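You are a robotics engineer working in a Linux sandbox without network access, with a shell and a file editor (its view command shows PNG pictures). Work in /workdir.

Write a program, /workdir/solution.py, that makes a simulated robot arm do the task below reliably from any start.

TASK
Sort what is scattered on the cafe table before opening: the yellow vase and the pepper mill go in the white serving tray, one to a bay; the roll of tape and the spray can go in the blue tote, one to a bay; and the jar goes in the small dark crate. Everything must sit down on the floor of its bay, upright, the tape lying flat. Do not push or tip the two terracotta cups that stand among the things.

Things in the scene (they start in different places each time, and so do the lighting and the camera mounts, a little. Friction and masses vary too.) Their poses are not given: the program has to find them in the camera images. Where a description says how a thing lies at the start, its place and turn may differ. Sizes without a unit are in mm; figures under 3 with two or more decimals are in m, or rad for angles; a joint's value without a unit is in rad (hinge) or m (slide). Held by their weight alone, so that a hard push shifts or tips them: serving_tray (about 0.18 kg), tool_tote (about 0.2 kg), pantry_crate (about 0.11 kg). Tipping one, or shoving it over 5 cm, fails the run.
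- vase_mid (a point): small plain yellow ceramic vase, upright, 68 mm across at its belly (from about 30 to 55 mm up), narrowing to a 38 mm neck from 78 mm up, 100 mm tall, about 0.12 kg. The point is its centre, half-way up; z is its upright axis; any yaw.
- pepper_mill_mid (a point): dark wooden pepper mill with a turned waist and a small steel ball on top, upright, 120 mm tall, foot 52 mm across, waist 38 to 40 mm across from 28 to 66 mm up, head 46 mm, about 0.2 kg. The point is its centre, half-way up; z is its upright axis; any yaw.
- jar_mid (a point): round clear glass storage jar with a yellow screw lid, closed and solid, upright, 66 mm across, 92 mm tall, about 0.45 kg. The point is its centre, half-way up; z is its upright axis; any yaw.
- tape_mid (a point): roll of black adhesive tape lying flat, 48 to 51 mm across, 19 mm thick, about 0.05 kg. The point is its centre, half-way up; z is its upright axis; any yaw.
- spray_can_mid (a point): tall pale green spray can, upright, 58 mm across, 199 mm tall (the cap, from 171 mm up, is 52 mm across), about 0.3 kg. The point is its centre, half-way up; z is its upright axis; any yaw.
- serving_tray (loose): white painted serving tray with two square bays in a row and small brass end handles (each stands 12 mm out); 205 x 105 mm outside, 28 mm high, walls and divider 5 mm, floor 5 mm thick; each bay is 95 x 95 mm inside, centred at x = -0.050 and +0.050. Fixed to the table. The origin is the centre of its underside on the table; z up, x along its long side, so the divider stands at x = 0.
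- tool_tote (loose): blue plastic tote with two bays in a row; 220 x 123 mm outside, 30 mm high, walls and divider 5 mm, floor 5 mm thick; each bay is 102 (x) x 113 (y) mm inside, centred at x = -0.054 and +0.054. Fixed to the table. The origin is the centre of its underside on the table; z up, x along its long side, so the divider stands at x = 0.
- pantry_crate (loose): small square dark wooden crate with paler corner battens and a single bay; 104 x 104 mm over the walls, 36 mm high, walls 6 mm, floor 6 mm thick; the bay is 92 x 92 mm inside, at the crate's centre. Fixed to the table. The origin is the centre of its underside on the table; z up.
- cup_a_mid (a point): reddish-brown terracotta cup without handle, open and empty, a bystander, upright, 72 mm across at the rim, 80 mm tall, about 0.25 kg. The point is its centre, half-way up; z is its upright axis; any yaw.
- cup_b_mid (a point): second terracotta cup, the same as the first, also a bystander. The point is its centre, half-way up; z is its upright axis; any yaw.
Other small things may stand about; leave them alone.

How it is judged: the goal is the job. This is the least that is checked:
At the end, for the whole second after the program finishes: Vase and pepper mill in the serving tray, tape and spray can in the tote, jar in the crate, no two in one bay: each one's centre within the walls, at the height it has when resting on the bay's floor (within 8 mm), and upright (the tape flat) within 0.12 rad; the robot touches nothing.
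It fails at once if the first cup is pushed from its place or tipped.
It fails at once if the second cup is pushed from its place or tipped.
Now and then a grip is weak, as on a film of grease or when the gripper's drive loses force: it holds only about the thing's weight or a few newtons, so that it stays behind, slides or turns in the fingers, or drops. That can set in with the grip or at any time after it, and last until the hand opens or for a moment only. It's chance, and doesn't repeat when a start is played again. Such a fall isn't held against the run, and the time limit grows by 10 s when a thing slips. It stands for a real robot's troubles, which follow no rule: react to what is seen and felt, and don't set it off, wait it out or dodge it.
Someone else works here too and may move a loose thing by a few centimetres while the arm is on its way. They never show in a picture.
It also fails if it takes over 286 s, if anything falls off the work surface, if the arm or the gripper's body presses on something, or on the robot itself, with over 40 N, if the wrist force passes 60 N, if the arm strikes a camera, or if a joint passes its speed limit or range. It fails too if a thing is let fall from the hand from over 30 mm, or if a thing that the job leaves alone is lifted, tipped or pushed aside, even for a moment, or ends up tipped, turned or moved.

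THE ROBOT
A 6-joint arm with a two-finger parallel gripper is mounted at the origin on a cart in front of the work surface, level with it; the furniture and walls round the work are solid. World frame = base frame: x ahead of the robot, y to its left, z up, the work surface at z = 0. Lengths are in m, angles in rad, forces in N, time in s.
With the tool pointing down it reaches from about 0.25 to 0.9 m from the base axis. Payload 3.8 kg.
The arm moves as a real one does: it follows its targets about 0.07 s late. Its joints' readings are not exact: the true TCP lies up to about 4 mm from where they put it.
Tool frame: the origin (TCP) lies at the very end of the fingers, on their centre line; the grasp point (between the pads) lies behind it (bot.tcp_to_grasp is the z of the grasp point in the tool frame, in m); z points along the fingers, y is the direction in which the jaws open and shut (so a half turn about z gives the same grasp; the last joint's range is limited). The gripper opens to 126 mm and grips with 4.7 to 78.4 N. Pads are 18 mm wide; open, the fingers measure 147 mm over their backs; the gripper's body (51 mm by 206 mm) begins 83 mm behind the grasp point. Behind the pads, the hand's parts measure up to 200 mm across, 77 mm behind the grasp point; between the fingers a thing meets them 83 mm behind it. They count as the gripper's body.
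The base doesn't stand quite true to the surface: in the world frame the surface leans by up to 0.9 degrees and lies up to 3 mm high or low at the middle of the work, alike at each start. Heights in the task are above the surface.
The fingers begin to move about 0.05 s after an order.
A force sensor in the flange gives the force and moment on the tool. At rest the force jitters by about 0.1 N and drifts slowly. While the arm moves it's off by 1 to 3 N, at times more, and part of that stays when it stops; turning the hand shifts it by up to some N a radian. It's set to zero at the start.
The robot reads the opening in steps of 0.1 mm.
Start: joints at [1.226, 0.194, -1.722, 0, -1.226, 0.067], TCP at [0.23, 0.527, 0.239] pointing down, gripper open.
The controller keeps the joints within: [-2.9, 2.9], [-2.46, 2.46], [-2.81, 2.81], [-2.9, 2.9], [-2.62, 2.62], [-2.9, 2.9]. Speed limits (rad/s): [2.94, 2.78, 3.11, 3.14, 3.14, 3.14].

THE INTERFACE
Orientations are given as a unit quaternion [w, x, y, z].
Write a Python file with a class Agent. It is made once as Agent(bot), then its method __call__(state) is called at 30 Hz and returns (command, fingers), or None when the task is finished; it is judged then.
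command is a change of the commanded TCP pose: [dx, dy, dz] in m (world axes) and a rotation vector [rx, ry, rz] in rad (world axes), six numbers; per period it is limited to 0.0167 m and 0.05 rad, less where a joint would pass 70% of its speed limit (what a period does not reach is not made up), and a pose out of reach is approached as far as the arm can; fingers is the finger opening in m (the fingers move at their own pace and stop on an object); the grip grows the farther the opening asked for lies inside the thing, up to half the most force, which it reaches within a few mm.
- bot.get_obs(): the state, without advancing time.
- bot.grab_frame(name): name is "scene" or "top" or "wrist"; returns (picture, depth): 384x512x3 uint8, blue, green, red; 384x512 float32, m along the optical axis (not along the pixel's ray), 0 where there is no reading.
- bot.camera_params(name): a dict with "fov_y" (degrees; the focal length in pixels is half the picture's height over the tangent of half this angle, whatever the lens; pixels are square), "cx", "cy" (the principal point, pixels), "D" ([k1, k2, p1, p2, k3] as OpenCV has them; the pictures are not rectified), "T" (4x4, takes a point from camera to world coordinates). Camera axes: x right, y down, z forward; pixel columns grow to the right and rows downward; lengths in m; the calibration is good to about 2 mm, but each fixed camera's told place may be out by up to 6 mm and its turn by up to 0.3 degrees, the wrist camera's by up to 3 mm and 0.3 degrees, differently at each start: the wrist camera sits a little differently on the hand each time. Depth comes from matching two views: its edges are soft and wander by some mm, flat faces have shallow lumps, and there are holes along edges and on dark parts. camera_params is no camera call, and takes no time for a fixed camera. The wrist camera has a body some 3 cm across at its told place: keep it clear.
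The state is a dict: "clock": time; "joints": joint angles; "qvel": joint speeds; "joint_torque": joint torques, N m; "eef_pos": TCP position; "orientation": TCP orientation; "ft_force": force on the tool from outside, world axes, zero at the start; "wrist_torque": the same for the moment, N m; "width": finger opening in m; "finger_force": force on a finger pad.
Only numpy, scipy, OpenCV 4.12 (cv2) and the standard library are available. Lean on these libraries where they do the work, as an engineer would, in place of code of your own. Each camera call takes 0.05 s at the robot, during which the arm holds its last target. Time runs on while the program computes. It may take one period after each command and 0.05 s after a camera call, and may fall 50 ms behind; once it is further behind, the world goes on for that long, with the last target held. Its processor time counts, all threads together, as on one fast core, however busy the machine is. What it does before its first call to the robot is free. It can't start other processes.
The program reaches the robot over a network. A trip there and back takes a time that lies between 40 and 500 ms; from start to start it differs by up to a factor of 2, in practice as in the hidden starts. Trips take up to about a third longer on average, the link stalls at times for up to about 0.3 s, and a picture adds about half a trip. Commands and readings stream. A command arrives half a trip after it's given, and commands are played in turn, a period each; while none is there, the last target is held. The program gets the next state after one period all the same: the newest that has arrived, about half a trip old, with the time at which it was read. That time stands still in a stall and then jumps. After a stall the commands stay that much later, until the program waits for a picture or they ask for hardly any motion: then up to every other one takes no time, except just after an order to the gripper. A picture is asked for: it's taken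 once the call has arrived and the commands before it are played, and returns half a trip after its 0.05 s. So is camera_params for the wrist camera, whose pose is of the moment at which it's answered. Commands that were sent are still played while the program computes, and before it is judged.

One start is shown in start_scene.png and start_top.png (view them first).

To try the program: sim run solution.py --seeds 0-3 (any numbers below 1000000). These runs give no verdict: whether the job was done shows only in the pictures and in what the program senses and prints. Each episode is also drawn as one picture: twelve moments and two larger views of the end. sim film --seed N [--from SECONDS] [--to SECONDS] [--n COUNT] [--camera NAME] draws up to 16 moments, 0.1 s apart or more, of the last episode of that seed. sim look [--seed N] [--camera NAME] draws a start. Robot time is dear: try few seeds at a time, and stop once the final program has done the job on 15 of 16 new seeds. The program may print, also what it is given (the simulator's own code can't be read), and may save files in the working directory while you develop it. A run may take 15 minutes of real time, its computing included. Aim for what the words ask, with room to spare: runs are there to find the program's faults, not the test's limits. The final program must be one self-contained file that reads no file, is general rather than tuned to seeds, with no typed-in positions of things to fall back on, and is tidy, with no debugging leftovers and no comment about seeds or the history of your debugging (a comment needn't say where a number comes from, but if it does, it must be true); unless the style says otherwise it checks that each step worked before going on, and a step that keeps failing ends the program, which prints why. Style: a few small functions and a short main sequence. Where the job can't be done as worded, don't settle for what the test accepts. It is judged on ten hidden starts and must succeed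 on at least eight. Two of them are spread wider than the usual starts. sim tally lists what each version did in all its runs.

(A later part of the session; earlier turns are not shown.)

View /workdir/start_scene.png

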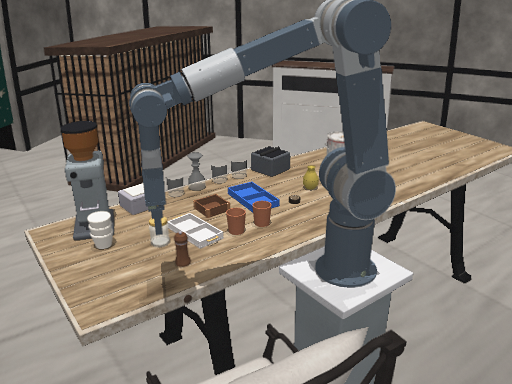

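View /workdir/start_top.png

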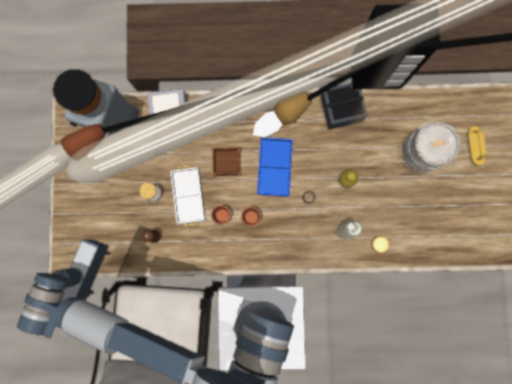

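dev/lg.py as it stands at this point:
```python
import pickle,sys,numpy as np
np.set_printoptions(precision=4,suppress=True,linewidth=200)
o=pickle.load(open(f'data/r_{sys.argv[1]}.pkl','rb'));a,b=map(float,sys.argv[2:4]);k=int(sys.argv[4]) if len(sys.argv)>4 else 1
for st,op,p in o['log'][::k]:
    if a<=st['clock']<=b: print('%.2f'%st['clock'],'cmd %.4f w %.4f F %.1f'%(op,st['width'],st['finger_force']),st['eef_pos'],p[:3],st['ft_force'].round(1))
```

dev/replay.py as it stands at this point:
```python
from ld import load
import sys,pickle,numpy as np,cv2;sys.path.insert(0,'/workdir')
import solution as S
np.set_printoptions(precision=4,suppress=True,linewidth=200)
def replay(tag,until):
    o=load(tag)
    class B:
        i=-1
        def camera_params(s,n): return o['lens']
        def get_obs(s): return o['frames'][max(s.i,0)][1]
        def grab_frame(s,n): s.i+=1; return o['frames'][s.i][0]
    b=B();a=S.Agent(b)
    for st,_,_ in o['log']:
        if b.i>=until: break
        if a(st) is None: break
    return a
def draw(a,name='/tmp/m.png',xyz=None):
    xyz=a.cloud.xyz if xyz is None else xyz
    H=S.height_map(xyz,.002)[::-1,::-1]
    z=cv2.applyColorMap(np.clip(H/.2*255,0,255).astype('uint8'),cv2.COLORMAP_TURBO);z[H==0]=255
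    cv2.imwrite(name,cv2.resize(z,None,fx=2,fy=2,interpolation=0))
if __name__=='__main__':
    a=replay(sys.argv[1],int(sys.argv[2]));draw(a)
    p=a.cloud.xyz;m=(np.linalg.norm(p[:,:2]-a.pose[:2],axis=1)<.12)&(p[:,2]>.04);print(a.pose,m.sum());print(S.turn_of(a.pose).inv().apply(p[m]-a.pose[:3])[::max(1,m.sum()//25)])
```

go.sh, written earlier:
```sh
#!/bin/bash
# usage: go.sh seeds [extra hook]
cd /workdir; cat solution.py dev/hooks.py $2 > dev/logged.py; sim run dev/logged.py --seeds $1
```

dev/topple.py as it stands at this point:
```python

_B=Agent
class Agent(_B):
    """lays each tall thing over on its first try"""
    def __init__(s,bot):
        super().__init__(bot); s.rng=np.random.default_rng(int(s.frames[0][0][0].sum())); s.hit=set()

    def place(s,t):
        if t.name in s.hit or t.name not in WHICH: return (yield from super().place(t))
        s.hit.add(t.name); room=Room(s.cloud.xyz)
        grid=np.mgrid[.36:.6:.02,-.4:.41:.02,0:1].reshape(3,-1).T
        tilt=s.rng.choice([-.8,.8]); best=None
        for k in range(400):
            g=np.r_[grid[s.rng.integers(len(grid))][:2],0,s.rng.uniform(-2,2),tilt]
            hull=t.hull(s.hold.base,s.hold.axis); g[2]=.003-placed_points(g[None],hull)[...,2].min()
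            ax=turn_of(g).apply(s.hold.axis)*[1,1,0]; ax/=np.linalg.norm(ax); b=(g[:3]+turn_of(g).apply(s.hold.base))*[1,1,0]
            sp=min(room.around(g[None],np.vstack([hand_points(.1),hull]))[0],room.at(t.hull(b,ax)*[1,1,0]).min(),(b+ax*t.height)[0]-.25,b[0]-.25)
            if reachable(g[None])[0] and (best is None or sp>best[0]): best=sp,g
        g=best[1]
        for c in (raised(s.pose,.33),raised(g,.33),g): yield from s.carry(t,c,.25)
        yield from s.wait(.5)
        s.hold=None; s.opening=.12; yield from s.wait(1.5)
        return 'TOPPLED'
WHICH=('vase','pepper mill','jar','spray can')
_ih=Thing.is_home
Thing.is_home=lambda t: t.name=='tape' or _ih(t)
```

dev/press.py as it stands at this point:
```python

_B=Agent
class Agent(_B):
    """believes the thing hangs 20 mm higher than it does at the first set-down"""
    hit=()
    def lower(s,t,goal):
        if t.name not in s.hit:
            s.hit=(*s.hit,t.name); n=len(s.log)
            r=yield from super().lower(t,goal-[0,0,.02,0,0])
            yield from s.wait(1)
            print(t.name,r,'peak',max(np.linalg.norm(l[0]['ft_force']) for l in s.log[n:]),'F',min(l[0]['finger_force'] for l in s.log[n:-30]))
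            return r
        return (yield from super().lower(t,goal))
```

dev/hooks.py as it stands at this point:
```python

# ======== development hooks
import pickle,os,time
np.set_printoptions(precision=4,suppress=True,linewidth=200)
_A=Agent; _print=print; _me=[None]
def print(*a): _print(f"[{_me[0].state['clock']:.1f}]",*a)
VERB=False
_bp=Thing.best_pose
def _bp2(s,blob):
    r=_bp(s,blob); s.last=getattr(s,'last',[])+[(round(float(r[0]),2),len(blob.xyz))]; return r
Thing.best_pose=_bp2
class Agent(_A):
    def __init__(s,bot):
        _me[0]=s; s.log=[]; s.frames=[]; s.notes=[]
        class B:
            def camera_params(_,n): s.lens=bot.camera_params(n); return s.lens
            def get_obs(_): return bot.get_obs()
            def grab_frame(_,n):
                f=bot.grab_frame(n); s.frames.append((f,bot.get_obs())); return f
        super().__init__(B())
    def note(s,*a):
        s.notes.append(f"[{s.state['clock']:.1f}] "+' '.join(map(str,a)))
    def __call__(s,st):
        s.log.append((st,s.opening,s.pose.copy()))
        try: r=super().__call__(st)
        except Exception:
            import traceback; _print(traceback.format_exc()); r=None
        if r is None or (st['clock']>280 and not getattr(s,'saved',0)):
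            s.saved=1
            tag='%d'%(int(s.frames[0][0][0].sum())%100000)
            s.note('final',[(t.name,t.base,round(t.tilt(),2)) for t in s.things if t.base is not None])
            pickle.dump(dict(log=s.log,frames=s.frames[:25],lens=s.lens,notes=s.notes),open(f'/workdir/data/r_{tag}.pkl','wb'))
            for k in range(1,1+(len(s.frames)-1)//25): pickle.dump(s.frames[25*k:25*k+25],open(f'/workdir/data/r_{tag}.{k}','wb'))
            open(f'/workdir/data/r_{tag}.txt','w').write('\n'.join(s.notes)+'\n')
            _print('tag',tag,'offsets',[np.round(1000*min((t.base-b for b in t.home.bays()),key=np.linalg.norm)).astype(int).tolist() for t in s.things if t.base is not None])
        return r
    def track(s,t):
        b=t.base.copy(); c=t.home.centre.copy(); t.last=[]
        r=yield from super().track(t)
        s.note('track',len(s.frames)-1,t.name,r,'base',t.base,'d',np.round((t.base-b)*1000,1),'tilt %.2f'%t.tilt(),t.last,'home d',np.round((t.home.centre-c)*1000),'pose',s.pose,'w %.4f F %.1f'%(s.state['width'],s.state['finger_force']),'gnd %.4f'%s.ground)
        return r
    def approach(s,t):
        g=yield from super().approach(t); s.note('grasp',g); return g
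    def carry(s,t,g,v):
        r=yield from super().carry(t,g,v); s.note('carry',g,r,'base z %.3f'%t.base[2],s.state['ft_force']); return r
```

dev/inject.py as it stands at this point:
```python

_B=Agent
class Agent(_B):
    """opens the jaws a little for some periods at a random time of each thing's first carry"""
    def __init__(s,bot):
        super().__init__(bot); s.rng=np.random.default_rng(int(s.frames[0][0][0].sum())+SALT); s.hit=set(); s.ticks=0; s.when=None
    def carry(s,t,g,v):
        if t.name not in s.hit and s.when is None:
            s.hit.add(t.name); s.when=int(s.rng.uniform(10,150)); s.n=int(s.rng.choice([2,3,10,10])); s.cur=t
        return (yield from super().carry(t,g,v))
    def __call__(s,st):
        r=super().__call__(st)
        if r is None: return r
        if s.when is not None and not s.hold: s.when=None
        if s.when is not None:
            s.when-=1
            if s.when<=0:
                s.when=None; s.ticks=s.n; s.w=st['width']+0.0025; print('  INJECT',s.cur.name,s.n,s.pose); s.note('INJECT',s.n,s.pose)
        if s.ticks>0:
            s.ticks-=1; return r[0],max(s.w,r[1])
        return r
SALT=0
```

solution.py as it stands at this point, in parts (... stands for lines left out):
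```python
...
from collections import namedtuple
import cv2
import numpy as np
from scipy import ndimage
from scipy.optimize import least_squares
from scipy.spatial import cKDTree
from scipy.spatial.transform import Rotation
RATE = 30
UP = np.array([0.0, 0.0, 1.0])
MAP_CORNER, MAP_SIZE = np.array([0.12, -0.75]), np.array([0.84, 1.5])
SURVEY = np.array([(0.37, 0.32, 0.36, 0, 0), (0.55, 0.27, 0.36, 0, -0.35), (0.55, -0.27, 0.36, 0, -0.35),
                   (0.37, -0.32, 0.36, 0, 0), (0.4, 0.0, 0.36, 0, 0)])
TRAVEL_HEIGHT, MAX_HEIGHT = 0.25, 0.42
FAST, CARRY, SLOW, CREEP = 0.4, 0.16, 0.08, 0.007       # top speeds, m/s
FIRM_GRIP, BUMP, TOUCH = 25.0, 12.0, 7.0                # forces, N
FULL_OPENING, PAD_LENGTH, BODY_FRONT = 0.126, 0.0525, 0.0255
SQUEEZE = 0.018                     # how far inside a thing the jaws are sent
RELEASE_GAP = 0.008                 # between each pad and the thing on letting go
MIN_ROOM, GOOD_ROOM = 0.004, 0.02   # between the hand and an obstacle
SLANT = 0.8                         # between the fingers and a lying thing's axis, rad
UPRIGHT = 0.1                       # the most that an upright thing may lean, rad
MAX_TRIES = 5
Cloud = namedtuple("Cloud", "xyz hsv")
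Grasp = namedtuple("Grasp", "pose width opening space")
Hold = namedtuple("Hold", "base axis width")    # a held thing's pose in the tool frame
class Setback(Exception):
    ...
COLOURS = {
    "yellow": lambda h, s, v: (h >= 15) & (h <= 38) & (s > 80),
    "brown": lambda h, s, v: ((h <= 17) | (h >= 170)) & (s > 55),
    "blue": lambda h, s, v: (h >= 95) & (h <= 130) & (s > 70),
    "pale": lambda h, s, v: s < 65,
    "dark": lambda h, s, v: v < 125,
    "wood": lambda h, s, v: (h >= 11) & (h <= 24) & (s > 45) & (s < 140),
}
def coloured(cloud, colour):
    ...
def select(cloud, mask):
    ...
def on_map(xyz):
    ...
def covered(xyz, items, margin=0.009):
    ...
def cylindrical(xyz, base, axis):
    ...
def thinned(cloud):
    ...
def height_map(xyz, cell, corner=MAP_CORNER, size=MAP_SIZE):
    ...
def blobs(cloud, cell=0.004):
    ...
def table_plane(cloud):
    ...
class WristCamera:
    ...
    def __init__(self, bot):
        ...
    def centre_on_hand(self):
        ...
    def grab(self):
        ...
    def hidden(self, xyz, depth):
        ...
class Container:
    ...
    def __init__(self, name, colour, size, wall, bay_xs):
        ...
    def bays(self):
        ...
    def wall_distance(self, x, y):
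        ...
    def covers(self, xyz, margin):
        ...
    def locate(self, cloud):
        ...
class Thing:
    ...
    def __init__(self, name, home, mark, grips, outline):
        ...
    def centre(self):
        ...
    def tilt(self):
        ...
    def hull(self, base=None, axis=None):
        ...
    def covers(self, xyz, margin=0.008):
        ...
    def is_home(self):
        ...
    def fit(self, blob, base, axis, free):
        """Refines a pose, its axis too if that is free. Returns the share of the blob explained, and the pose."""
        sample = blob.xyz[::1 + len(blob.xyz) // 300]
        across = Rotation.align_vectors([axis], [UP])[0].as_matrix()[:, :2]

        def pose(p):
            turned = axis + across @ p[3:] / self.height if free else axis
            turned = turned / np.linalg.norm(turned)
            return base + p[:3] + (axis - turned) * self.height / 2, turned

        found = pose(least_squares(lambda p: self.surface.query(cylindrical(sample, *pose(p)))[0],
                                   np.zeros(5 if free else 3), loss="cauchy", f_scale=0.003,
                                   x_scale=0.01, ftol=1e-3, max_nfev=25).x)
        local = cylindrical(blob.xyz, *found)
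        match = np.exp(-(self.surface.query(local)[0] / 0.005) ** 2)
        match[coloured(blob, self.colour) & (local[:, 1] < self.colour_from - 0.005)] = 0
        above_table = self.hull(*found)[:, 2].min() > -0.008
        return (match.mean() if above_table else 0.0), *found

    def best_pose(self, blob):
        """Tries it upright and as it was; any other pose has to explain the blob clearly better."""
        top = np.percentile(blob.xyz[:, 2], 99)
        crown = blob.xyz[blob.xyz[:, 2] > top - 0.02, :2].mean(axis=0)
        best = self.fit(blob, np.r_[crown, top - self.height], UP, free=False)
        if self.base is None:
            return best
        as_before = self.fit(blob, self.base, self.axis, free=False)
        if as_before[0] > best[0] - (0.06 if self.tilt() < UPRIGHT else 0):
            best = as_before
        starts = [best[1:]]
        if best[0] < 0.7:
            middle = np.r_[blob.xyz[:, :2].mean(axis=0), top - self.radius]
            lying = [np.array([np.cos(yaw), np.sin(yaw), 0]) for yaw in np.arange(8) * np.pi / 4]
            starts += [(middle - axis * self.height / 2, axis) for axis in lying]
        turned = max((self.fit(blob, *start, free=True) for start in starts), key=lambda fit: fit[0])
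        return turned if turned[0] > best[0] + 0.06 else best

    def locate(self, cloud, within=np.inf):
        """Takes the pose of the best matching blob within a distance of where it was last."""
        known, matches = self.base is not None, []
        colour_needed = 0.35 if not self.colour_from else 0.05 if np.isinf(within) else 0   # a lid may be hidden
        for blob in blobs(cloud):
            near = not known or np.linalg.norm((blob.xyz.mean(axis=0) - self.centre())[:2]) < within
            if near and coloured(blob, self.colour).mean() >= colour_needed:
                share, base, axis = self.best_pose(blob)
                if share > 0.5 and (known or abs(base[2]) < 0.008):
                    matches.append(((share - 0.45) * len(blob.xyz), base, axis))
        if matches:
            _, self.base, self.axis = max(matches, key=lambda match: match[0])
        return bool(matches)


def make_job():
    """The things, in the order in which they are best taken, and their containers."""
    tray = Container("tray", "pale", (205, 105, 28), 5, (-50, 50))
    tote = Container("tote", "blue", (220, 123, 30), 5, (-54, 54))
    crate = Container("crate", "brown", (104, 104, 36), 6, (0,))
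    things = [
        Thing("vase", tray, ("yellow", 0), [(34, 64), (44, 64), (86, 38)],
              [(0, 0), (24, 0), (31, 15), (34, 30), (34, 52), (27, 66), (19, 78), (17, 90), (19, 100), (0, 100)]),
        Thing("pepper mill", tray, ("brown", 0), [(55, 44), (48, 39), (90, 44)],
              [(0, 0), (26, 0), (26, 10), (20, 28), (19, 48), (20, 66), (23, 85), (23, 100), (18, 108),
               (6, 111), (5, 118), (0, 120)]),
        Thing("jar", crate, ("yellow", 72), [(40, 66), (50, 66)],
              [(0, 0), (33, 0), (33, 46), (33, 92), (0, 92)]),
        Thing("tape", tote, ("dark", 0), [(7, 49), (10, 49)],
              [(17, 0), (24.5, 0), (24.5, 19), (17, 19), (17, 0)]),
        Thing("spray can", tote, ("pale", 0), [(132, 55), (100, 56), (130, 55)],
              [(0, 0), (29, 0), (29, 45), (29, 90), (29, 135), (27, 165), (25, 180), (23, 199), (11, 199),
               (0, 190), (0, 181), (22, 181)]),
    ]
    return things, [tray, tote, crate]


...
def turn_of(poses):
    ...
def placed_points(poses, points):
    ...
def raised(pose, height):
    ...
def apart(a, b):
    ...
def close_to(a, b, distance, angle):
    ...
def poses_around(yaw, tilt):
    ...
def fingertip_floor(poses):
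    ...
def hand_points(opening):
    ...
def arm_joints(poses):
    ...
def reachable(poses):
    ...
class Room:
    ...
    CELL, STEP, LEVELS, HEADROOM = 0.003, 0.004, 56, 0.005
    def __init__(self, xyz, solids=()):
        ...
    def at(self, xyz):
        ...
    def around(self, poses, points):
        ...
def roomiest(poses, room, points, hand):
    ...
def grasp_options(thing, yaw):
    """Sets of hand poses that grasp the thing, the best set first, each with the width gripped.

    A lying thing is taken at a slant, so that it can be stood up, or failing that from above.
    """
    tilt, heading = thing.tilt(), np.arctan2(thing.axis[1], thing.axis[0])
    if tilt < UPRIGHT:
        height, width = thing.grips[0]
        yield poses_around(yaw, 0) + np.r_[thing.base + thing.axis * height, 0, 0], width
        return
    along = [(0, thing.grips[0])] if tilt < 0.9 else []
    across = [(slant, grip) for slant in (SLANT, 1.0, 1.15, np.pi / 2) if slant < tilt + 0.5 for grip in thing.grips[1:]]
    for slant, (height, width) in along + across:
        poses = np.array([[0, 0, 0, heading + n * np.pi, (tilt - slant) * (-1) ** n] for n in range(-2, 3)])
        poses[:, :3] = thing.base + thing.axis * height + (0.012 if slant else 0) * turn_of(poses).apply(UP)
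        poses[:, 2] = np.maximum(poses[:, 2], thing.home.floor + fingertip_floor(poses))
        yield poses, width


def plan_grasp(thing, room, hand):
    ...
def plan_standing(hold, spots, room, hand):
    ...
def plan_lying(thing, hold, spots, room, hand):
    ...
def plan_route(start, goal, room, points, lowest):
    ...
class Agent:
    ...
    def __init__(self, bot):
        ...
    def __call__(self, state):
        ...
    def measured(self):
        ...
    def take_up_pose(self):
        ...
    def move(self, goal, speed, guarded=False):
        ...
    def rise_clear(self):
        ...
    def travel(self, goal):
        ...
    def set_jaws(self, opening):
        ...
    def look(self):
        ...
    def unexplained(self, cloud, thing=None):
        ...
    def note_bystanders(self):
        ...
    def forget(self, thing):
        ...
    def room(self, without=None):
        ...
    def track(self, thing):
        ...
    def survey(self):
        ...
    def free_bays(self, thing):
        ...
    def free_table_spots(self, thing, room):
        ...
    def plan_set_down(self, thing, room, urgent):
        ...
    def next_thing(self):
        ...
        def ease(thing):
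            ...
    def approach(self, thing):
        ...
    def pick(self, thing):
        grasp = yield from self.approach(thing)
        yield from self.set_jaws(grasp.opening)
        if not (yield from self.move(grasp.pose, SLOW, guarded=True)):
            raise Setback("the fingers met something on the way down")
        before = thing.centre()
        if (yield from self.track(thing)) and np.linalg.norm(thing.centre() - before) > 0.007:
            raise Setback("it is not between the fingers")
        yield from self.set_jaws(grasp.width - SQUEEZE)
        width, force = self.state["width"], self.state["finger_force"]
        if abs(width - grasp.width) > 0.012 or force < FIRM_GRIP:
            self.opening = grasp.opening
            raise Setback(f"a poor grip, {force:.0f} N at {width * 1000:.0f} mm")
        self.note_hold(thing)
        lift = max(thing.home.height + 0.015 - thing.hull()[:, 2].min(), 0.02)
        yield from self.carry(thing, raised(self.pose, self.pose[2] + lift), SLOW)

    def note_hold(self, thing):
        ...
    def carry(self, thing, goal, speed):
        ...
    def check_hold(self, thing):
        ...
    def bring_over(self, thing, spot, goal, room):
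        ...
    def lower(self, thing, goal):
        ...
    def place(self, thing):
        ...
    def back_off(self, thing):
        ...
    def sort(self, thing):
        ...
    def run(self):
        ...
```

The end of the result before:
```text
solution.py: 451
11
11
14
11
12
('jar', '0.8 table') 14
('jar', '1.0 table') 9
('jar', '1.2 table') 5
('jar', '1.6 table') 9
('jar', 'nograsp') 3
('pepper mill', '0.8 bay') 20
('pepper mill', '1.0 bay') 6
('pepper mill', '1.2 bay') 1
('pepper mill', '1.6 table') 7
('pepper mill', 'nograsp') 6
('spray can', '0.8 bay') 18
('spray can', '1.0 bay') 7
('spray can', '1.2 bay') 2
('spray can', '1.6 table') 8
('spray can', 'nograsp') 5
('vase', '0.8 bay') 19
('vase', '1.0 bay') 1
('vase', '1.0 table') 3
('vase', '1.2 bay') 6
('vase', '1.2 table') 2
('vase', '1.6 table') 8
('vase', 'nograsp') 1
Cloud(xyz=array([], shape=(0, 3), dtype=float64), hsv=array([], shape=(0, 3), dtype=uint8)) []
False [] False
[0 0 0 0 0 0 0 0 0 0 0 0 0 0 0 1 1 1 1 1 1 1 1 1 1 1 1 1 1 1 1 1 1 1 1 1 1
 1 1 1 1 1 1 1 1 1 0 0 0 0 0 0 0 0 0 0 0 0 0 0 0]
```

```bash
cd /workdir; python3 - <<'E'
s=open('solution.py').read()
def rep(a,b):
    global s
    assert s.count(a)==1,a
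    s=s.replace(a,b)
rep("[(40, 66), (50, 66)]","[(40, 66), (57, 66)]")
rep("""    across = [(slant, grip) for slant in (SLANT, 1.0, 1.15, np.pi / 2) if slant < tilt + 0.5 for grip in thing.grips[1:]]
""","""    slants = [slant for slant in (SLANT, 1.0, 1.15, np.pi / 2) if slant < tilt + 0.5]
    across = [(slant, grip) for slant in slants for grip in thing.grips[1:]]
""")
open('solution.py','w').write(s)
E
python3 dev/feas.py | grep jar; rm data/r_13897* data/r_30067* data/r_27225*; dev/go.sh 15-16 dev/topple.py; dev/go.sh 10,12,13 dev/inject.py
```

```text
('jar', '0.8 bay') 16
('jar', '1.0 bay') 7
('jar', '1.2 bay') 4
('jar', '1.6 table') 10
('jar', 'nograsp') 3
seed 15: ran (30.94 s, 3.19 s of it while the program computed)
  peaks (forces smoothed over 0.04 s; joint_speed as a share of its limit): {'wrist_N': 4.33, 'joint_speed': 0.43}
  printed:
    Traceback (most recent call last):
      File "/workdir/dev/logged.py", line 853, in __call__
        try: r=super().__call__(st)
               ~~~~~~~~~~~~~~~~^^^^
      File "/workdir/dev/logged.py", line 542, in __call__
        command = next(self.steps, None)
      File "/workdir/dev/logged.py", line 823, in run
        yield from self.sort(thing)
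      File "/workdir/dev/logged.py", line 807, in sort
        trouble = yield from self.place(thing)
                  ^^^^^^^^^^^^^^^^^^^^^^^^^^^^
      File "/workdir/dev/logged.py", line 894, in place
        yield from s.wait(.5)
                   ^^^^^^
    AttributeError: 'Agent' object has no attribute 'wait'
    
    tag 13897 offsets [[-88, -531, 15], [-182, -113, -5], [-146, -4, -6], [-242, 474, -6], [-103, 469, -5]]
seed 16: ran (32.52 s, 3.41 s of it while the program computed)
  peaks (forces smoothed over 0.04 s; joint_speed as a share of its limit): {'wrist_N': 3.03, 'joint_speed': 0.43}; upsets: ['vase was moved 20 mm at 18.7 s']
  printed:
    Traceback (most recent call last):
      File "/workdir/dev/logged.py", line 853, in __call__
        try: r=super().__call__(st)
               ~~~~~~~~~~~~~~~~^^^^
      File "/workdir/dev/logged.py", line 542, in __call__
        command = next(self.steps, None)
      File "/workdir/dev/logged.py", line 823, in run
        yield from self.sort(thing)
      File "/workdir/dev/logged.py", line 807, in sort
        trouble = yield from self.place(thing)
                  ^^^^^^^^^^^^^^^^^^^^^^^^^^^^
      File "/workdir/dev/logged.py", line 894, in place
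        yield from s.wait(.5)
                   ^^^^^^
    AttributeError: 'Agent' object has no attribute 'wait'
    
    tag 37416 offsets [[-102, 377, 15], [-75, 686, -4], [-157, 259, -6], [-181, -259, -6], [-121, 282, -5]]
seed 15 drawn, picture: /workdir/pics/film_28_15.png
seed 16 drawn, picture: /workdir/pics/film_28_16.png
2 run
seed 10: ran (284.56 s, 25.4 s of it while the program computed)
  peaks (forces smoothed over 0.04 s; joint_speed as a share of its limit): {'wrist_N': 5.96, 'joint_speed': 0.49}
  printed:
    [27.8]   INJECT vase 2 [0.4778 0.2615 0.0778 0.     0.    ]
    [44.3] vase: it slipped out of the fingers
    [56.4]   INJECT pepper mill 10 [ 0.4    -0.3     0.0972  0.      0.    ]
    [60.9] pepper mill: it slipped out of the fingers
    [83.6] pepper mill: in the tray
    [93.3]   INJECT jar 10 [ 0.4094 -0.1517  0.0913  0.      0.    ]
    [98.9] jar: it slipped out of the fingers
    [124.8] jar: in the crate
    [139.0]   INJECT tape 3 [ 0.548  -0.0259  0.0542 -0.7032 -0.    ]
    [143.1] tape: in the tote
    [153.2]   INJECT spray can 2 [ 0.2964 -0.3577  0.1777 -0.6089  0.    ]
    [160.0] spray can: the grip was unsteady
    [182.7] spray can: in the tote
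    [208.0] vase: a poor grip, 0 N at 21 mm
    [232.2] vase: it is not between the fingers
    [268.5] vase: it is not between the fingers
    tag 5517 offsets [[-40, 413, 32], [1, 0, -1], [3, 2, -1], [-1, 29, -1], [1, -2, -1]]
    [282.4] vase: there is no room for the fingers
    [282.4] stopped: the vase failed 5 times
    tag 5517 offsets [[-39, 411, 32], [1, -1, -1], [4, 1, -1], [0, 29, -1], [4, -2, -1]]
seed 12: stopped at 286.01 s: out of time (286.01 s, 25.16 s of it while the program computed)
  peaks (forces smoothed over 0.04 s; joint_speed as a share of its limit): {'wrist_N': 48.36, 'joint_speed': 0.5}
  printed:
    [26.9]   INJECT vase 3 [ 0.4125 -0.2443  0.077   0.      0.    ]
    [44.2] vase: it slipped out of the fingers
    [59.9]   INJECT pepper mill 2 [0.4033 0.1608 0.1472 0.     0.    ]
    [71.6] pepper mill: the grip was unsteady
    [93.6] pepper mill: in the tray
    [109.7]   INJECT jar 3 [ 0.5936  0.2692  0.0922  0.6981 -0.    ]
    [114.0] jar: it slipped out of the fingers
    [133.4] jar: in the crate
    [143.2]   INJECT tape 10 [ 0.4933 -0.0345  0.0516  2.2689  0.    ]
    [147.1] tape: it slipped out of the fingers
    [164.6] tape: the grip was unsteady
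    [184.8] tape: in the tote
    [200.5]   INJECT spray can 3 [0.5925 0.0111 0.1777 2.4114 0.    ]
    [207.4] spray can: in the tote
    [232.8] vase: a poor grip, 0 N at 21 mm
    [268.9] vase: it slipped out of the fingers
    tag 81192 offsets [[-95, -25, 23], [3, 0, 0], [4, 7, -1], [-1, -3, -1], [6, 5, -1]]
seed 13: ran (226.86 s, 18.3 s of it while the program computed)
  peaks (forces smoothed over 0.04 s; joint_speed as a share of its limit): {'wrist_N': 5.84, 'joint_speed': 0.47}; upsets: ['vase was moved 32 mm at 18.6 s']
  printed:
    [29.1]   INJECT vase 2 [ 0.3856 -0.2839  0.0771 -0.3491  0.    ]
    [33.2] vase: it slipped out of the fingers
    [55.7] vase: in the tray
    [68.3]   INJECT pepper mill 10 [ 0.4867 -0.2605  0.0979 -0.3491 -0.    ]
    [73.1] pepper mill: the grip was unsteady
    [92.5] pepper mill: in the tray
    [105.8]   INJECT jar 2 [ 0.7498 -0.1496  0.101  -0.3491 -0.    ]
    [110.3] jar: it slipped out of the fingers
    [135.8] jar: in the crate
    [145.6]   INJECT tape 10 [ 0.3773  0.277   0.0517 -0.3491  0.    ]
    [151.6] tape: it slipped out of the fingers
    [178.4] tape: in the tote
    [187.4]   INJECT spray can 10 [0.4114 0.119  0.1519 0.5323 0.    ]
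    [192.7] spray can: the grip was unsteady
    [212.2] spray can: in the tote
    [224.8] done: everything sits in its bay
    tag 34349 offsets [[-2, -5, -3], [0, -3, 0], [3, 1, 0], [0, 3, -1], [-1, 3, 0]]
seed 10 drawn, picture: /workdir/pics/film_31_10.png
seed 12 drawn, picture: /workdir/pics/film_31_12.png
seed 13 drawn, picture: /workdir/pics/film_31_13.png
3 run
```

```bash
cd /workdir; sed -i 's/yield from s.wait(.5)/yield from np.zeros((15,6))/; s/yield from s.wait(1.5)/yield from np.zeros((45,6))/' dev/topple.py; sed -i 's/yield from s.wait(1)/yield from np.zeros((30,6))/' dev/press.py; awk -F'[][]' '$2>183' data/r_5517.txt | cut -c1-250; echo;  awk -F'[][]' '$2>208' data/r_81192.txt | cut -c1-250; awk -F'[][]' '$2>148 && $2<165' data/r_81192.txt | cut -c1-250; python3 dev/lg.py 5517 190 196 1 | awk '$3<0.03' | head -30
```

```text
[187.7] track 55 vase True base [0.4619 0.1327 0.0191] d [-3.   1.9 -0.2] tilt 1.33 [(0.83, 2247)] home d [0. 0.] pose [ 0.4837  0.21    0.0934 -1.8042 -0.1805] w 0.0820 F 0.0 gnd 0.0055
[188.2] grasp Grasp(pose=array([ 0.4807,  0.2119,  0.0278, -1.8042, -0.1805]), width=np.float64(0.038), opening=np.float64(0.082), space=0.02)
[190.5] track 56 vase True base [0.4617 0.133  0.0193] d [-0.2  0.2  0.2] tilt 1.33 [(0.83, 2472)] home d [0. 0.] pose [ 0.4807  0.2119  0.0281 -1.8042 -0.1805] w 0.0820 F 0.0 gnd 0.0052
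[194.5] track 57 vase True base [0.4654 0.1294 0.0193] d [ 3.7 -3.5 -0. ] tilt 1.33 [(0.82, 2181)] home d [0. 0.] pose [ 0.4807  0.2119  0.1134 -1.8042 -0.1805] w 0.0820 F 0.0 gnd 0.0056
[213.7] track 63 vase True base [0.4655 0.1275 0.02  ] d [-3.5  0.2  0.6] tilt 1.33 [(0.77, 1977)] home d [0. 0.] pose [0.4878 0.2065 0.0945 1.3374 0.1805] w 0.0820 F 0.0 gnd 0.0054
[214.1] grasp Grasp(pose=array([0.4843, 0.2067, 0.0287, 1.3374, 0.1805]), width=np.float64(0.038), opening=np.float64(0.082), space=np.float32(0.018555))
[216.4] track 64 vase True base [0.4738 0.1898 0.0106] d [ 8.3 62.3 -9.4] tilt 0.68 [(0.92, 1066)] home d [0. 0.] pose [0.4843 0.2067 0.029  1.3374 0.1805] w 0.0820 F 0.0 gnd 0.0051
[219.1] track 65 vase True base [0.4736 0.1265 0.0275] d [ -0.1 -63.3  16.8] tilt 1.52 [(0.76, 1956)] home d [0. 0.] pose [0.4843 0.2067 0.15   1.3374 0.1805] w 0.0820 F 0.0 gnd 0.0057
[238.0] track 71 vase True base [0.4744 0.126  0.0281] d [-2.2 -0.8  1.1] tilt 1.52 [(0.83, 1683)] home d [0. 0.] pose [ 0.4792  0.2133  0.0942  1.5414 -0.0549] w 0.0820 F 0.0 gnd 0.0060
[238.5] grasp Grasp(pose=array([ 0.4769,  0.2125,  0.0208,  1.5414, -0.0549]), width=np.float64(0.038), opening=np.float64(0.082), space=0.02)
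[240.8] track 72 vase True base [0.4735 0.1849 0.0025] d [ -0.9  58.8 -25.6] tilt 0.44 [(0.94, 749)] home d [0. 0.] pose [ 0.4769  0.2125  0.0212  1.5414 -0.0549] w 0.0820 F 0.0 gnd 0.0057
[243.5] track 73 vase True base [0.4893 0.1987 0.0366] d [15.8 13.8 34.1] tilt 1.79 [(0.95, 2079)] home d [0. 0.] pose [ 0.4769  0.2125  0.1504  1.5414 -0.0549] w 0.0820 F 0.0 gnd 0.0063
[270.2] track 84 vase False base [0.4916 0.1975 0.0367] d [0. 0. 0.] tilt 1.79 [(0.0, 1586)] home d [0. 0.] pose [0.35   0.07   0.3573 0.4    0.    ] w 0.0820 F 0.0 gnd 0.0060
[280.0] final [('vase', array([0.4916, 0.1975, 0.0367]), np.float64(1.79)), ('pepper mill', array([ 0.6315, -0.2265,  0.0042]), np.float64(0.0)), ('jar', array([0.6216, 0.2505, 0.0053]), np.float64(0.0)), ('tape', array([ 0.5573, -0.0383,  0.0036]), 
[282.4] final [('vase', array([0.4933, 0.1965, 0.0366]), np.float64(1.79)), ('pepper mill', array([ 0.6323, -0.2264,  0.0041]), np.float64(0.0)), ('jar', array([0.6215, 0.249 , 0.0053]), np.float64(0.0)), ('tape', array([ 0.5593, -0.0374,  0.0039]), 

[211.9] track 59 vase True base [ 0.4035 -0.1494  0.0231] d [ 5.4 -2.8  0.3] tilt 1.42 [(0.78, 2287)] home d [ 3. -7.] pose [ 0.4064 -0.2241  0.0955  1.6773 -0.6186] w 0.0820 F 0.0 gnd 0.0036
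[212.4] grasp Grasp(pose=array([ 0.4118, -0.227 ,  0.0263,  1.6773, -0.6186]), width=np.float64(0.038), opening=np.float64(0.082), space=np.float32(0.012825))
[214.7] track 60 vase True base [ 0.4035 -0.1483  0.0233] d [-0.1  1.   0.3] tilt 1.42 [(0.76, 2423)] home d [-1.  1.] pose [ 0.4118 -0.227   0.027   1.6773 -0.6186] w 0.0820 F 0.0 gnd 0.0029
[218.8] track 61 vase True base [ 0.4019 -0.1455  0.023 ] d [-1.6  2.8 -0.3] tilt 1.42 [(0.77, 2199)] home d [ 1. -1.] pose [ 0.4118 -0.227   0.1142  1.6773 -0.6186] w 0.0820 F 0.0 gnd 0.0033
[239.4] track 67 vase True base [ 0.4024 -0.1439  0.0237] d [ 5.6 -0.2  0.6] tilt 1.42 [(0.81, 1632)] home d [ 5. -7.] pose [ 0.4051 -0.2214  0.0943 -1.4643  0.6186] w 0.0680 F 0.0 gnd 0.0031
[239.9] grasp Grasp(pose=array([ 0.4107, -0.2215,  0.027 , -1.4643,  0.6186]), width=np.float64(0.038), opening=np.float64(0.057999999999999996), space=0.008)
[242.7] track 68 vase True base [ 0.4026 -0.1433  0.0241] d [0.2 0.6 0.4] tilt 1.42 [(0.72, 1253)] home d [-1.  1.] pose [ 0.4107 -0.2215  0.0272 -1.4643  0.6186] w 0.0580 F 0.0 gnd 0.0029
[244.8] carry [ 0.4107 -0.2215  0.075  -1.4643  0.6186] True base z 0.072 [ 1.6985  2.1339 -1.5949]
[245.8] track 69 vase True base [ 0.3653 -0.178   0.055 ] d [-37.4 -34.7 -16.9] tilt 1.32 [(0.91, 968)] home d [ 1. -1.] pose [ 0.4107 -0.2215  0.0746 -1.4643  0.6186] w 0.0347 F 32.8 gnd 0.0033
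[246.8] carry [ 0.4107 -0.2215  0.0933 -1.4643  0.6186] True base z 0.074 [ 1.7507  1.0345 -1.3708]
[247.6] carry [ 0.4    -0.25    0.0933 -1.4643  0.0238] True base z 0.050 [ 1.4553  2.0842 -1.7727]
[248.6] carry [ 0.4212 -0.2434  0.0933 -1.4643 -0.4154] True base z 0.042 [0.3019 0.1678 4.0377]
[249.6] track 70 vase True base [ 0.38   -0.2276  0.0478] d [-0.  12.4  5.8] tilt 1.06 [(0.89, 668)] home d [0. 0.] pose [ 0.4212 -0.2434  0.0951 -1.4643 -0.4154] w 0.0344 F 34.3 gnd 0.0015
[250.1] carry [ 0.4212 -0.2434  0.0951 -1.4643 -0.4154] True base z 0.048 [ 3.0147 -0.1299  6.1225]
[250.6] carry [ 0.4    -0.25    0.0951 -1.3793 -0.4154] True base z 0.048 [ 3.094  -0.1357  6.1988]
[251.0] carry [ 0.4641 -0.2807  0.0951 -1.1152 -0.4154] False base z 0.048 [ 0.875   2.0759 -0.112 ]
[252.0] track 71 vase True base [ 0.3844 -0.2503  0.0634] d [ 20.  -13.5  15.3] tilt 1.06 [(0.82, 270)] home d [0. 0.] pose [ 0.4069 -0.2488  0.096  -1.3745 -0.4154] w 0.0200 F 0.0 gnd 0.0010
[255.3] track 72 vase True base [ 0.3984 -0.1685  0.0291] d [ 14.   81.8 -34.3] tilt 1.55 [(0.97, 895)] home d [0. 0.] pose [ 0.4069 -0.2488  0.1775 -1.3745 -0.4154] w 0.0840 F 0.0 gnd 0.0021
[275.6] track 78 vase True base [ 0.3994 -0.1732  0.0281] d [ 4.5 -3.9  0.3] tilt 1.55 [(0.78, 1841)] home d [0. 0.] pose [ 0.3812 -0.2024  0.0939  1.1783 -0.7452] w 0.1080 F 0.0 gnd 0.0035
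[276.0] grasp Grasp(pose=array([ 0.3857, -0.2064,  0.0204,  1.1783, -0.7452]), width=np.float64(0.064), opening=np.float64(0.10800000000000001), space=np.float32(0.0165537))
[278.4] track 79 vase True base [ 0.4007 -0.1729  0.0282] d [1.3 0.3 0.1] tilt 1.55 [(0.8, 2307)] home d [0. 0.] pose [ 0.3857 -0.2064  0.0205  1.1783 -0.7452] w 0.1080 F 0.0 gnd 0.0034
[280.0] final [('vase', array([ 0.4007, -0.1729,  0.0282]), np.float64(1.55)), ('pepper mill', array([ 0.5976, -0.1582,  0.0046]), np.float64(0.0)), ('jar', array([0.6389, 0.1382, 0.0053]), np.float64(0.0)), ('tape', array([ 0.7041, -0.033 ,  0.0036]
[151.8] track 43 tape True base [ 0.4756 -0.0441 -0.001 ] d [ 0.2 -0.3 -0.1] tilt 0.00 [(0.98, 577)] home d [0. 0.] pose [ 0.4755 -0.0438  0.0484  2.0944  0.    ] w 0.0931 F 0.0 gnd 0.0037
[152.1] grasp Grasp(pose=array([ 0.4756, -0.0441,  0.006 ,  2.0944,  0.    ]), width=np.float64(0.049), opening=np.float64(0.093), space=np.float32(0.014931601))
[154.1] track 44 tape True base [ 0.476  -0.0436 -0.0009] d [0.3 0.4 0.1] tilt 0.00 [(0.99, 640)] home d [0. 0.] pose [ 0.4756 -0.0441  0.0062  2.0944  0.    ] w 0.0931 F 0.0 gnd 0.0035
[156.3] carry [ 0.4756 -0.0441  0.0521  2.0944  0.    ] True base z 0.045 [-0.2977 -0.3537 -0.8852]
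[157.4] track 45 tape True base [ 0.4757 -0.0443  0.0453] d [-0.3 -0.7  0.3] tilt 0.00 [(0.99, 618)] home d [0. 0.] pose [ 0.4756 -0.0441  0.0519  2.0944  0.    ] w 0.0475 F 11.1 gnd 0.0037
[157.9] carry [ 0.4756 -0.0441  0.0519  2.0944 -0.    ] True base z 0.045 [-0.4206 -0.4838 -1.0624]
[158.5] carry [ 0.4756 -0.0441  0.0306  2.0944 -0.    ] True base z 0.024 [-0.382  -0.7033 -0.6602]
[162.0] carry [ 0.4756 -0.0441  0.0086  2.0944 -0.    ] True base z 0.002 [-0.2877 -0.2054  0.8262]
[164.6] track 46 tape True base [ 0.475  -0.0446 -0.001 ] d [-0.7 -0.3 -3. ] tilt 0.00 [(0.98, 525)] home d [0. 0.] pose [ 0.4756 -0.0441  0.0709  2.0944 -0.    ] w 0.0635 F 0.0 gnd 0.0038
190.70 cmd 0.0200 w 0.0820 F 0.0 [0.4801 0.2115 0.0327] [0.4807 0.2119 0.0281] [ 3.4 -0.5  1.3]
190.73 cmd 0.0200 w 0.0820 F 0.0 [0.4802 0.2115 0.0327] [0.4807 0.2119 0.0281] [ 3.6 -0.5  1.2]
190.77 cmd 0.0200 w 0.0820 F 0.0 [0.4802 0.2115 0.0327] [0.4807 0.2119 0.0281] [ 3.4 -0.4  1.2]
190.80 cmd 0.0200 w 0.0820 F 0.0 [0.4802 0.2115 0.0327] [0.4807 0.2119 0.0281] [ 3.5 -0.4  1.2]
190.83 cmd 0.0200 w 0.0820 F 0.0 [0.4802 0.2116 0.0327] [0.4807 0.2119 0.0281] [ 3.5 -0.5  1.5]
190.87 cmd 0.0200 w 0.0820 F 0.0 [0.4802 0.2115 0.0327] [0.4807 0.2119 0.0281] [ 3.4 -0.4  1.4]
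190.91 cmd 0.0200 w 0.0820 F 0.0 [0.4802 0.2115 0.0327] [0.4807 0.2119 0.0281] [ 3.4 -0.4  1.2]
190.94 cmd 0.0200 w 0.0820 F 0.0 [0.4801 0.2115 0.0327] [0.4807 0.2119 0.0281] [ 3.5 -0.3  1.4]
190.97 cmd 0.0200 w 0.0820 F 0.0 [0.4802 0.2115 0.0327] [0.4807 0.2119 0.0281] [ 3.3 -0.4  1.3]
191.00 cmd 0.0200 w 0.0820 F 0.0 [0.4802 0.2116 0.0327] [0.4807 0.2119 0.0281] [ 3.3 -0.6  1.2]
191.03 cmd 0.0200 w 0.0820 F 0.0 [0.4801 0.2115 0.0327] [0.4807 0.2119 0.0281] [ 3.4 -0.5  1.2]
191.06 cmd 0.0200 w 0.0820 F 0.0 [0.4801 0.2116 0.0327] [0.4807 0.2119 0.0281] [ 3.2 -0.6  1.2]
191.09 cmd 0.0200 w 0.0820 F 0.0 [0.4802 0.2115 0.0327] [0.4807 0.2119 0.0281] [ 3.3 -0.4  1.3]
191.13 cmd 0.0200 w 0.0820 F 0.0 [0.4802 0.2116 0.0327] [0.4807 0.2119 0.0281] [ 3.4 -0.4  1.2]
191.17 cmd 0.0200 w 0.0812 F 0.0 [0.4801 0.2115 0.0327] [0.4807 0.2119 0.0281] [ 3.3 -0.6  1.4]
191.19 cmd 0.0200 w 0.0783 F 0.0 [0.4801 0.2115 0.0327] [0.4807 0.2119 0.0281] [ 3.4 -0.5  1.3]
191.22 cmd 0.0200 w 0.0744 F 0.0 [0.4802 0.2115 0.0327] [0.4807 0.2119 0.0281] [ 3.5 -0.3  1.3]
191.25 cmd 0.0200 w 0.0681 F 0.0 [0.4802 0.2116 0.0327] [0.4807 0.2119 0.0281] [ 3.4 -0.4  1.2]
191.27 cmd 0.0200 w 0.0646 F 0.0 [0.4802 0.2116 0.0327] [0.4807 0.2119 0.0281] [ 3.4 -0.3  1.2]
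191.30 cmd 0.0200 w 0.0576 F 0.0 [0.4802 0.2115 0.0327] [0.4807 0.2119 0.0281] [ 3.3 -0.5  1.3]
191.33 cmd 0.0200 w 0.0503 F 0.0 [0.4802 0.2116 0.0328] [0.4807 0.2119 0.0281] [ 2.9 -0.9  1.1]
191.40 cmd 0.0200 w 0.0355 F 0.2 [0.4804 0.2117 0.0332] [0.4807 0.2119 0.0281] [ 2.2 -0.6  1.1]
191.41 cmd 0.0200 w 0.0337 F 0.4 [0.4804 0.2117 0.0332] [0.4807 0.2119 0.0281] [ 3.5 -0.5  0.5]
191.44 cmd 0.0200 w 0.0270 F 0.0 [0.4805 0.2118 0.0334] [0.4807 0.2119 0.0281] [ 3.1 -1.2  0.8]
191.47 cmd 0.0200 w 0.0234 F 0.0 [0.4805 0.2118 0.0335] [0.4807 0.2119 0.0281] [ 3.2 -1.   0.6]
191.53 cmd 0.0200 w 0.0210 F 0.0 [0.4806 0.2118 0.0336] [0.4807 0.2119 0.0281] [ 3.2 -0.8  0.8]
```

```bash
cd /workdir; cp solution.py /tmp/old_solution.py; cat > dev/flip.py <<'E'
from replay import *
def scores(t,blob):
    top=np.percentile(blob.xyz[:,2],99);mid=np.r_[blob.xyz[:,:2].mean(0),top-t.radius];out=[]
    for yaw in np.arange(8)*np.pi/4:
        ax=np.array([np.cos(yaw),np.sin(yaw),0]);f=t.fit(blob,mid-ax*t.height/2,ax,True);out.append((round(f[0],2),round(np.arctan2(f[2][1],f[2][0]),1),round(np.arccos(f[2][2]),2),round(t.hull(*f[1:])[:,2].min(),3)))
    return [tuple(map(float,o)) for o in sorted(out)[::-1]]
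if __name__=='__main__':
  ol=S.Thing.locate
  def loc(t,cloud,within=np.inf):
    r=ol(t,cloud,within)
    if np.isinf(within) and t.base is not None and t.tilt()>.3:
        b=min(S.blobs(cloud),key=lambda b:S.apart(b.xyz.mean(0),t.centre()));print(t.name,r,len(b.xyz),scores(t,b)[:6])
    return r
  S.Thing.locate=loc
  for tag in sys.argv[1:]: replay(tag,999)
E
python3 dev/flip.py 5517 81192
```

```text
vase True 1578 [(0.93, -1.9, 1.82, -0.008), (0.93, -1.9, 1.82, -0.008), (0.93, -1.9, 1.81, -0.008), (0.93, -1.9, 1.81, -0.008), (0.0, 1.3, 1.12, -0.01), (0.0, 1.3, 1.12, -0.01)]
vase: it slipped out of the fingers
pepper mill: it slipped out of the fingers
pepper mill: in the tray
jar: it slipped out of the fingers
jar: in the crate
tape: in the tote
spray can: the grip was unsteady
spray can: in the tote
vase True 1563 [(0.93, -2.0, 1.82, -0.008), (0.93, -2.0, 1.81, -0.008), (0.93, -2.0, 1.81, -0.008), (0.93, -2.0, 1.81, -0.008), (0.0, 1.1, 1.11, -0.011), (0.0, 1.1, 1.1, -0.011)]
vase: a poor grip, 0 N at 21 mm
vase True 1587 [(0.93, -2.0, 1.8, -0.008), (0.93, -2.0, 1.79, -0.008), (0.93, -2.0, 1.78, -0.008), (0.93, -2.0, 1.78, -0.008), (0.0, 1.1, 1.13, -0.01), (0.0, 1.1, 1.13, -0.01)]
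vase: it is not between the fingers
vase True 2337 [(0.82, -1.9, 1.82, -0.007), (0.82, -1.9, 1.82, -0.007), (0.82, -1.9, 1.81, -0.007), (0.82, -1.9, 1.81, -0.007), (0.69, 2.0, 1.38, -0.006), (0.0, 1.3, 1.05, -0.012)]
vase: there is no room for the fingers
vase True 1475 [(0.9, 1.7, 1.82, -0.008), (0.9, 1.7, 1.81, -0.007), (0.9, 1.7, 1.81, -0.008), (0.9, 1.7, 1.81, -0.008), (0.0, -1.3, 1.15, -0.009), (0.0, -1.3, 1.14, -0.01)]
vase: it slipped out of the fingers
pepper mill: the grip was unsteady
pepper mill: in the tray
jar: it slipped out of the fingers
jar: in the crate
tape: it slipped out of the fingers
tape: the grip was unsteady
tape: in the tote
spray can: in the tote
vase True 1442 [(0.92, 1.7, 1.81, -0.008), (0.92, 1.7, 1.81, -0.008), (0.92, 1.7, 1.81, -0.008), (0.92, 1.7, 1.8, -0.007), (0.0, -1.4, 1.12, -0.011), (0.0, -1.4, 1.1, -0.011)]
vase: a poor grip, 0 N at 21 mm
vase True 1371 [(0.94, 1.2, 1.78, -0.007), (0.94, 1.2, 1.78, -0.007), (0.94, 1.2, 1.78, -0.007), (0.94, 1.2, 1.78, -0.007), (0.0, -2.0, 1.12, -0.011), (0.0, -2.0, 1.12, -0.011)]
vase: it slipped out of the fingers
```

```bash
cd /workdir; python3 - <<'E'
s=open('solution.py').read()
def rep(a,b):
    global s
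    assert s.count(a)==1,a
    s=s.replace(a,b)
rep("self.hull(*found)[:, 2].min() > -0.008","self.hull(*found)[:, 2].min() > -0.014")
rep('''    def best_pose(self, blob):
        """Tries it upright and as it was; any other pose has to explain the blob clearly better."""''',
'''    def best_pose(self, blob, whole):
        """Tries it upright and as it was; any other pose has to explain the blob clearly better.

        If the blob shows the whole thing and it is not upright, every way of lying is tried alike.
        """''')
rep("""        starts = [best[1:]]
        if best[0] < 0.7:
""","""        starts, afresh = [best[1:]], best[0] < 0.7 or (whole and best[2][2] < np.cos(UPRIGHT))
        if afresh:
""")
rep("turned[0] > best[0] + 0.06 else best","turned[0] > best[0] + (0 if afresh and whole else 0.06) else best")
rep("""        known, matches = self.base is not None, []
        colour_needed = 0.35 if not self.colour_from else 0.05 if np.isinf(within) else 0   # a lid may be hidden
""","""        known, whole, matches = self.base is not None, np.isinf(within), []
        colour_needed = 0.35 if not self.colour_from else 0.05 if whole else 0      # a lid may be hidden
""")
rep("self.best_pose(blob)","self.best_pose(blob, whole)")
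rep("""    slants = [slant for slant in (SLANT, 1.0, 1.15, np.pi / 2) if slant < tilt + 0.5]
    across = [(slant, grip) for slant in slants for grip in thing.grips[1:]]
    for slant, (height, width) in along + across:
""","""    slanted = [(slant, grip) for grip in thing.grips[1:] for slant in (SLANT, 1.0, 1.15) if slant < tilt + 0.5]
    square = [(np.pi / 2, grip) for grip in thing.grips[1:] if tilt > 1.1]
    surface = np.clip(thing.hull()[:, 2].min(), 0, thing.home.floor)
    for slant, (height, width) in along + slanted + square:
""")
rep("thing.home.floor + fingertip_floor(poses)","surface + fingertip_floor(poses)")
rep("(86, 38)","(86, 36)")
rep("""lift = max(thing.home.height + 0.015 - thing.hull()[:, 2].min(), 0.02)""","""lift = max(thing.home.height + 0.015 - thing.hull()[:, 2].min(), 0.02)""")
open('solution.py','w').write(s)
E
sed -i 's/def _bp2(s,blob):/def _bp2(s,blob,w):/; s/r=_bp(s,blob);/r=_bp(s,blob,w);/' dev/hooks.py
sed -i "s/s.hit=set(); s.ticks=0/s.hit=set(SKIP); s.ticks=0/; s/^SALT=0/SALT=0; SKIP=()/" dev/inject.py; (cat dev/inject.py; echo "SKIP=('pepper mill','jar','tape','spray can')") > dev/inject_vase.py
rm data/r_34349*; dev/go.sh 15-16 dev/topple.py; dev/go.sh 10,12 dev/inject_vase.py
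```

```text
seed 15: ran (286.77 s, 25.52 s of it while the program computed)
  peaks (forces smoothed over 0.04 s; joint_speed as a share of its limit): {'wrist_N': 14.75, 'joint_speed': 0.51}
  printed:
    [25.9] vase: a poor grip, 13 N at 61 mm
    [34.9] vase: a poor grip, 21 N at 61 mm
    [65.3] vase: TOPPLED
    [98.6] pepper mill: TOPPLED
    [130.4] jar: TOPPLED
    [160.7] spray can: TOPPLED
    [187.6] vase: in the tray
    [215.9] pepper mill: in the tray
    [241.0] jar: in the crate
    [270.6] spray can: in the tote
    tag 13897 offsets [[0, -5, 0], [-1, -1, 0], [3, -1, 0], [-242, 476, -6], [-6, 2, 1]]
    [283.9] done: everything sits in its bay
    tag 13897 offsets [[5, -2, 0], [2, 0, 0], [10, 1, 0], [-244, 476, -6], [-8, 1, 1]]
seed 16: stopped at 286.01 s: out of time (286.01 s, 22.88 s of it while the program computed)
  peaks (forces smoothed over 0.04 s; joint_speed as a share of its limit): {'wrist_N': 20.16, 'joint_speed': 0.5}; upsets: ['vase was moved 20 mm at 18.5 s']
  printed:
    [53.1] vase: TOPPLED
    [87.1] pepper mill: TOPPLED
    [120.8] jar: TOPPLED
    [154.2] spray can: TOPPLED
    [182.5] vase: in the tray
    [213.6] pepper mill: in the tray
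    [242.4] jar: in the crate
    [272.7] spray can: in the tote
    tag 37416 offsets [[2, 0, -1], [1, -4, 0], [-3, 6, 0], [-187, -254, -6], [-1, 0, 1]]
seed 15 drawn, picture: /workdir/pics/film_33_15.png
seed 16 drawn, picture: /workdir/pics/film_33_16.png
2 run
seed 10: ran (211.29 s, 17.37 s of it while the program computed)
  peaks (forces smoothed over 0.04 s; joint_speed as a share of its limit): {'wrist_N': 5.41, 'joint_speed': 0.57}
  printed:
    [27.6]   INJECT vase 2 [0.4778 0.2615 0.0777 0.     0.    ]
    [44.2] vase: it slipped out of the fingers
    [68.5] pepper mill: in the tray
    [80.2] jar: a poor grip, 23 N at 69 mm
    [89.5] jar: a poor grip, 17 N at 66 mm
    [112.5] jar: in the crate
    [138.1] tape: in the tote
    [163.7] spray can: in the tote
    [195.4] vase: in the tray
    [209.0] done: everything sits in its bay
    tag 5517 offsets [[-3, 2, -1], [-1, -2, 0], [4, 0, -1], [0, -3, -2], [1, -3, -1]]
seed 12: ran (244.66 s, 22.27 s of it while the program computed)
  peaks (forces smoothed over 0.04 s; joint_speed as a share of its limit): {'wrist_N': 5.73, 'joint_speed': 0.5}
  printed:
    [26.6]   INJECT vase 3 [ 0.4125 -0.2443  0.0776  0.      0.    ]
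    [43.8] vase: it slipped out of the fingers
    [73.2] pepper mill: in the tray
    [86.6] jar: a poor grip, 10 N at 70 mm
    [95.8] jar: a poor grip, 16 N at 70 mm
    [118.5] jar: in the crate
    [130.3] tape: a poor grip, 1 N at 48 mm
    [156.0] spray can: in the tote
    [176.2] tape: in the tote
    [191.6] vase: there is no room for the fingers
    [205.9] vase: there is no room for the fingers
    [227.9] vase: there is no room for the fingers
    [242.4] vase: there is no room for the fingers
    [242.4] stopped: the vase failed 5 times
    tag 81192 offsets [[-101, -72, 32], [-2, -1, 0], [1, 5, -1], [-2, 2, -1], [-1, -1, -1]]
seed 10 drawn, picture: /workdir/pics/film_35_10.png
seed 12 drawn, picture: /workdir/pics/film_35_12.png
2 run
```

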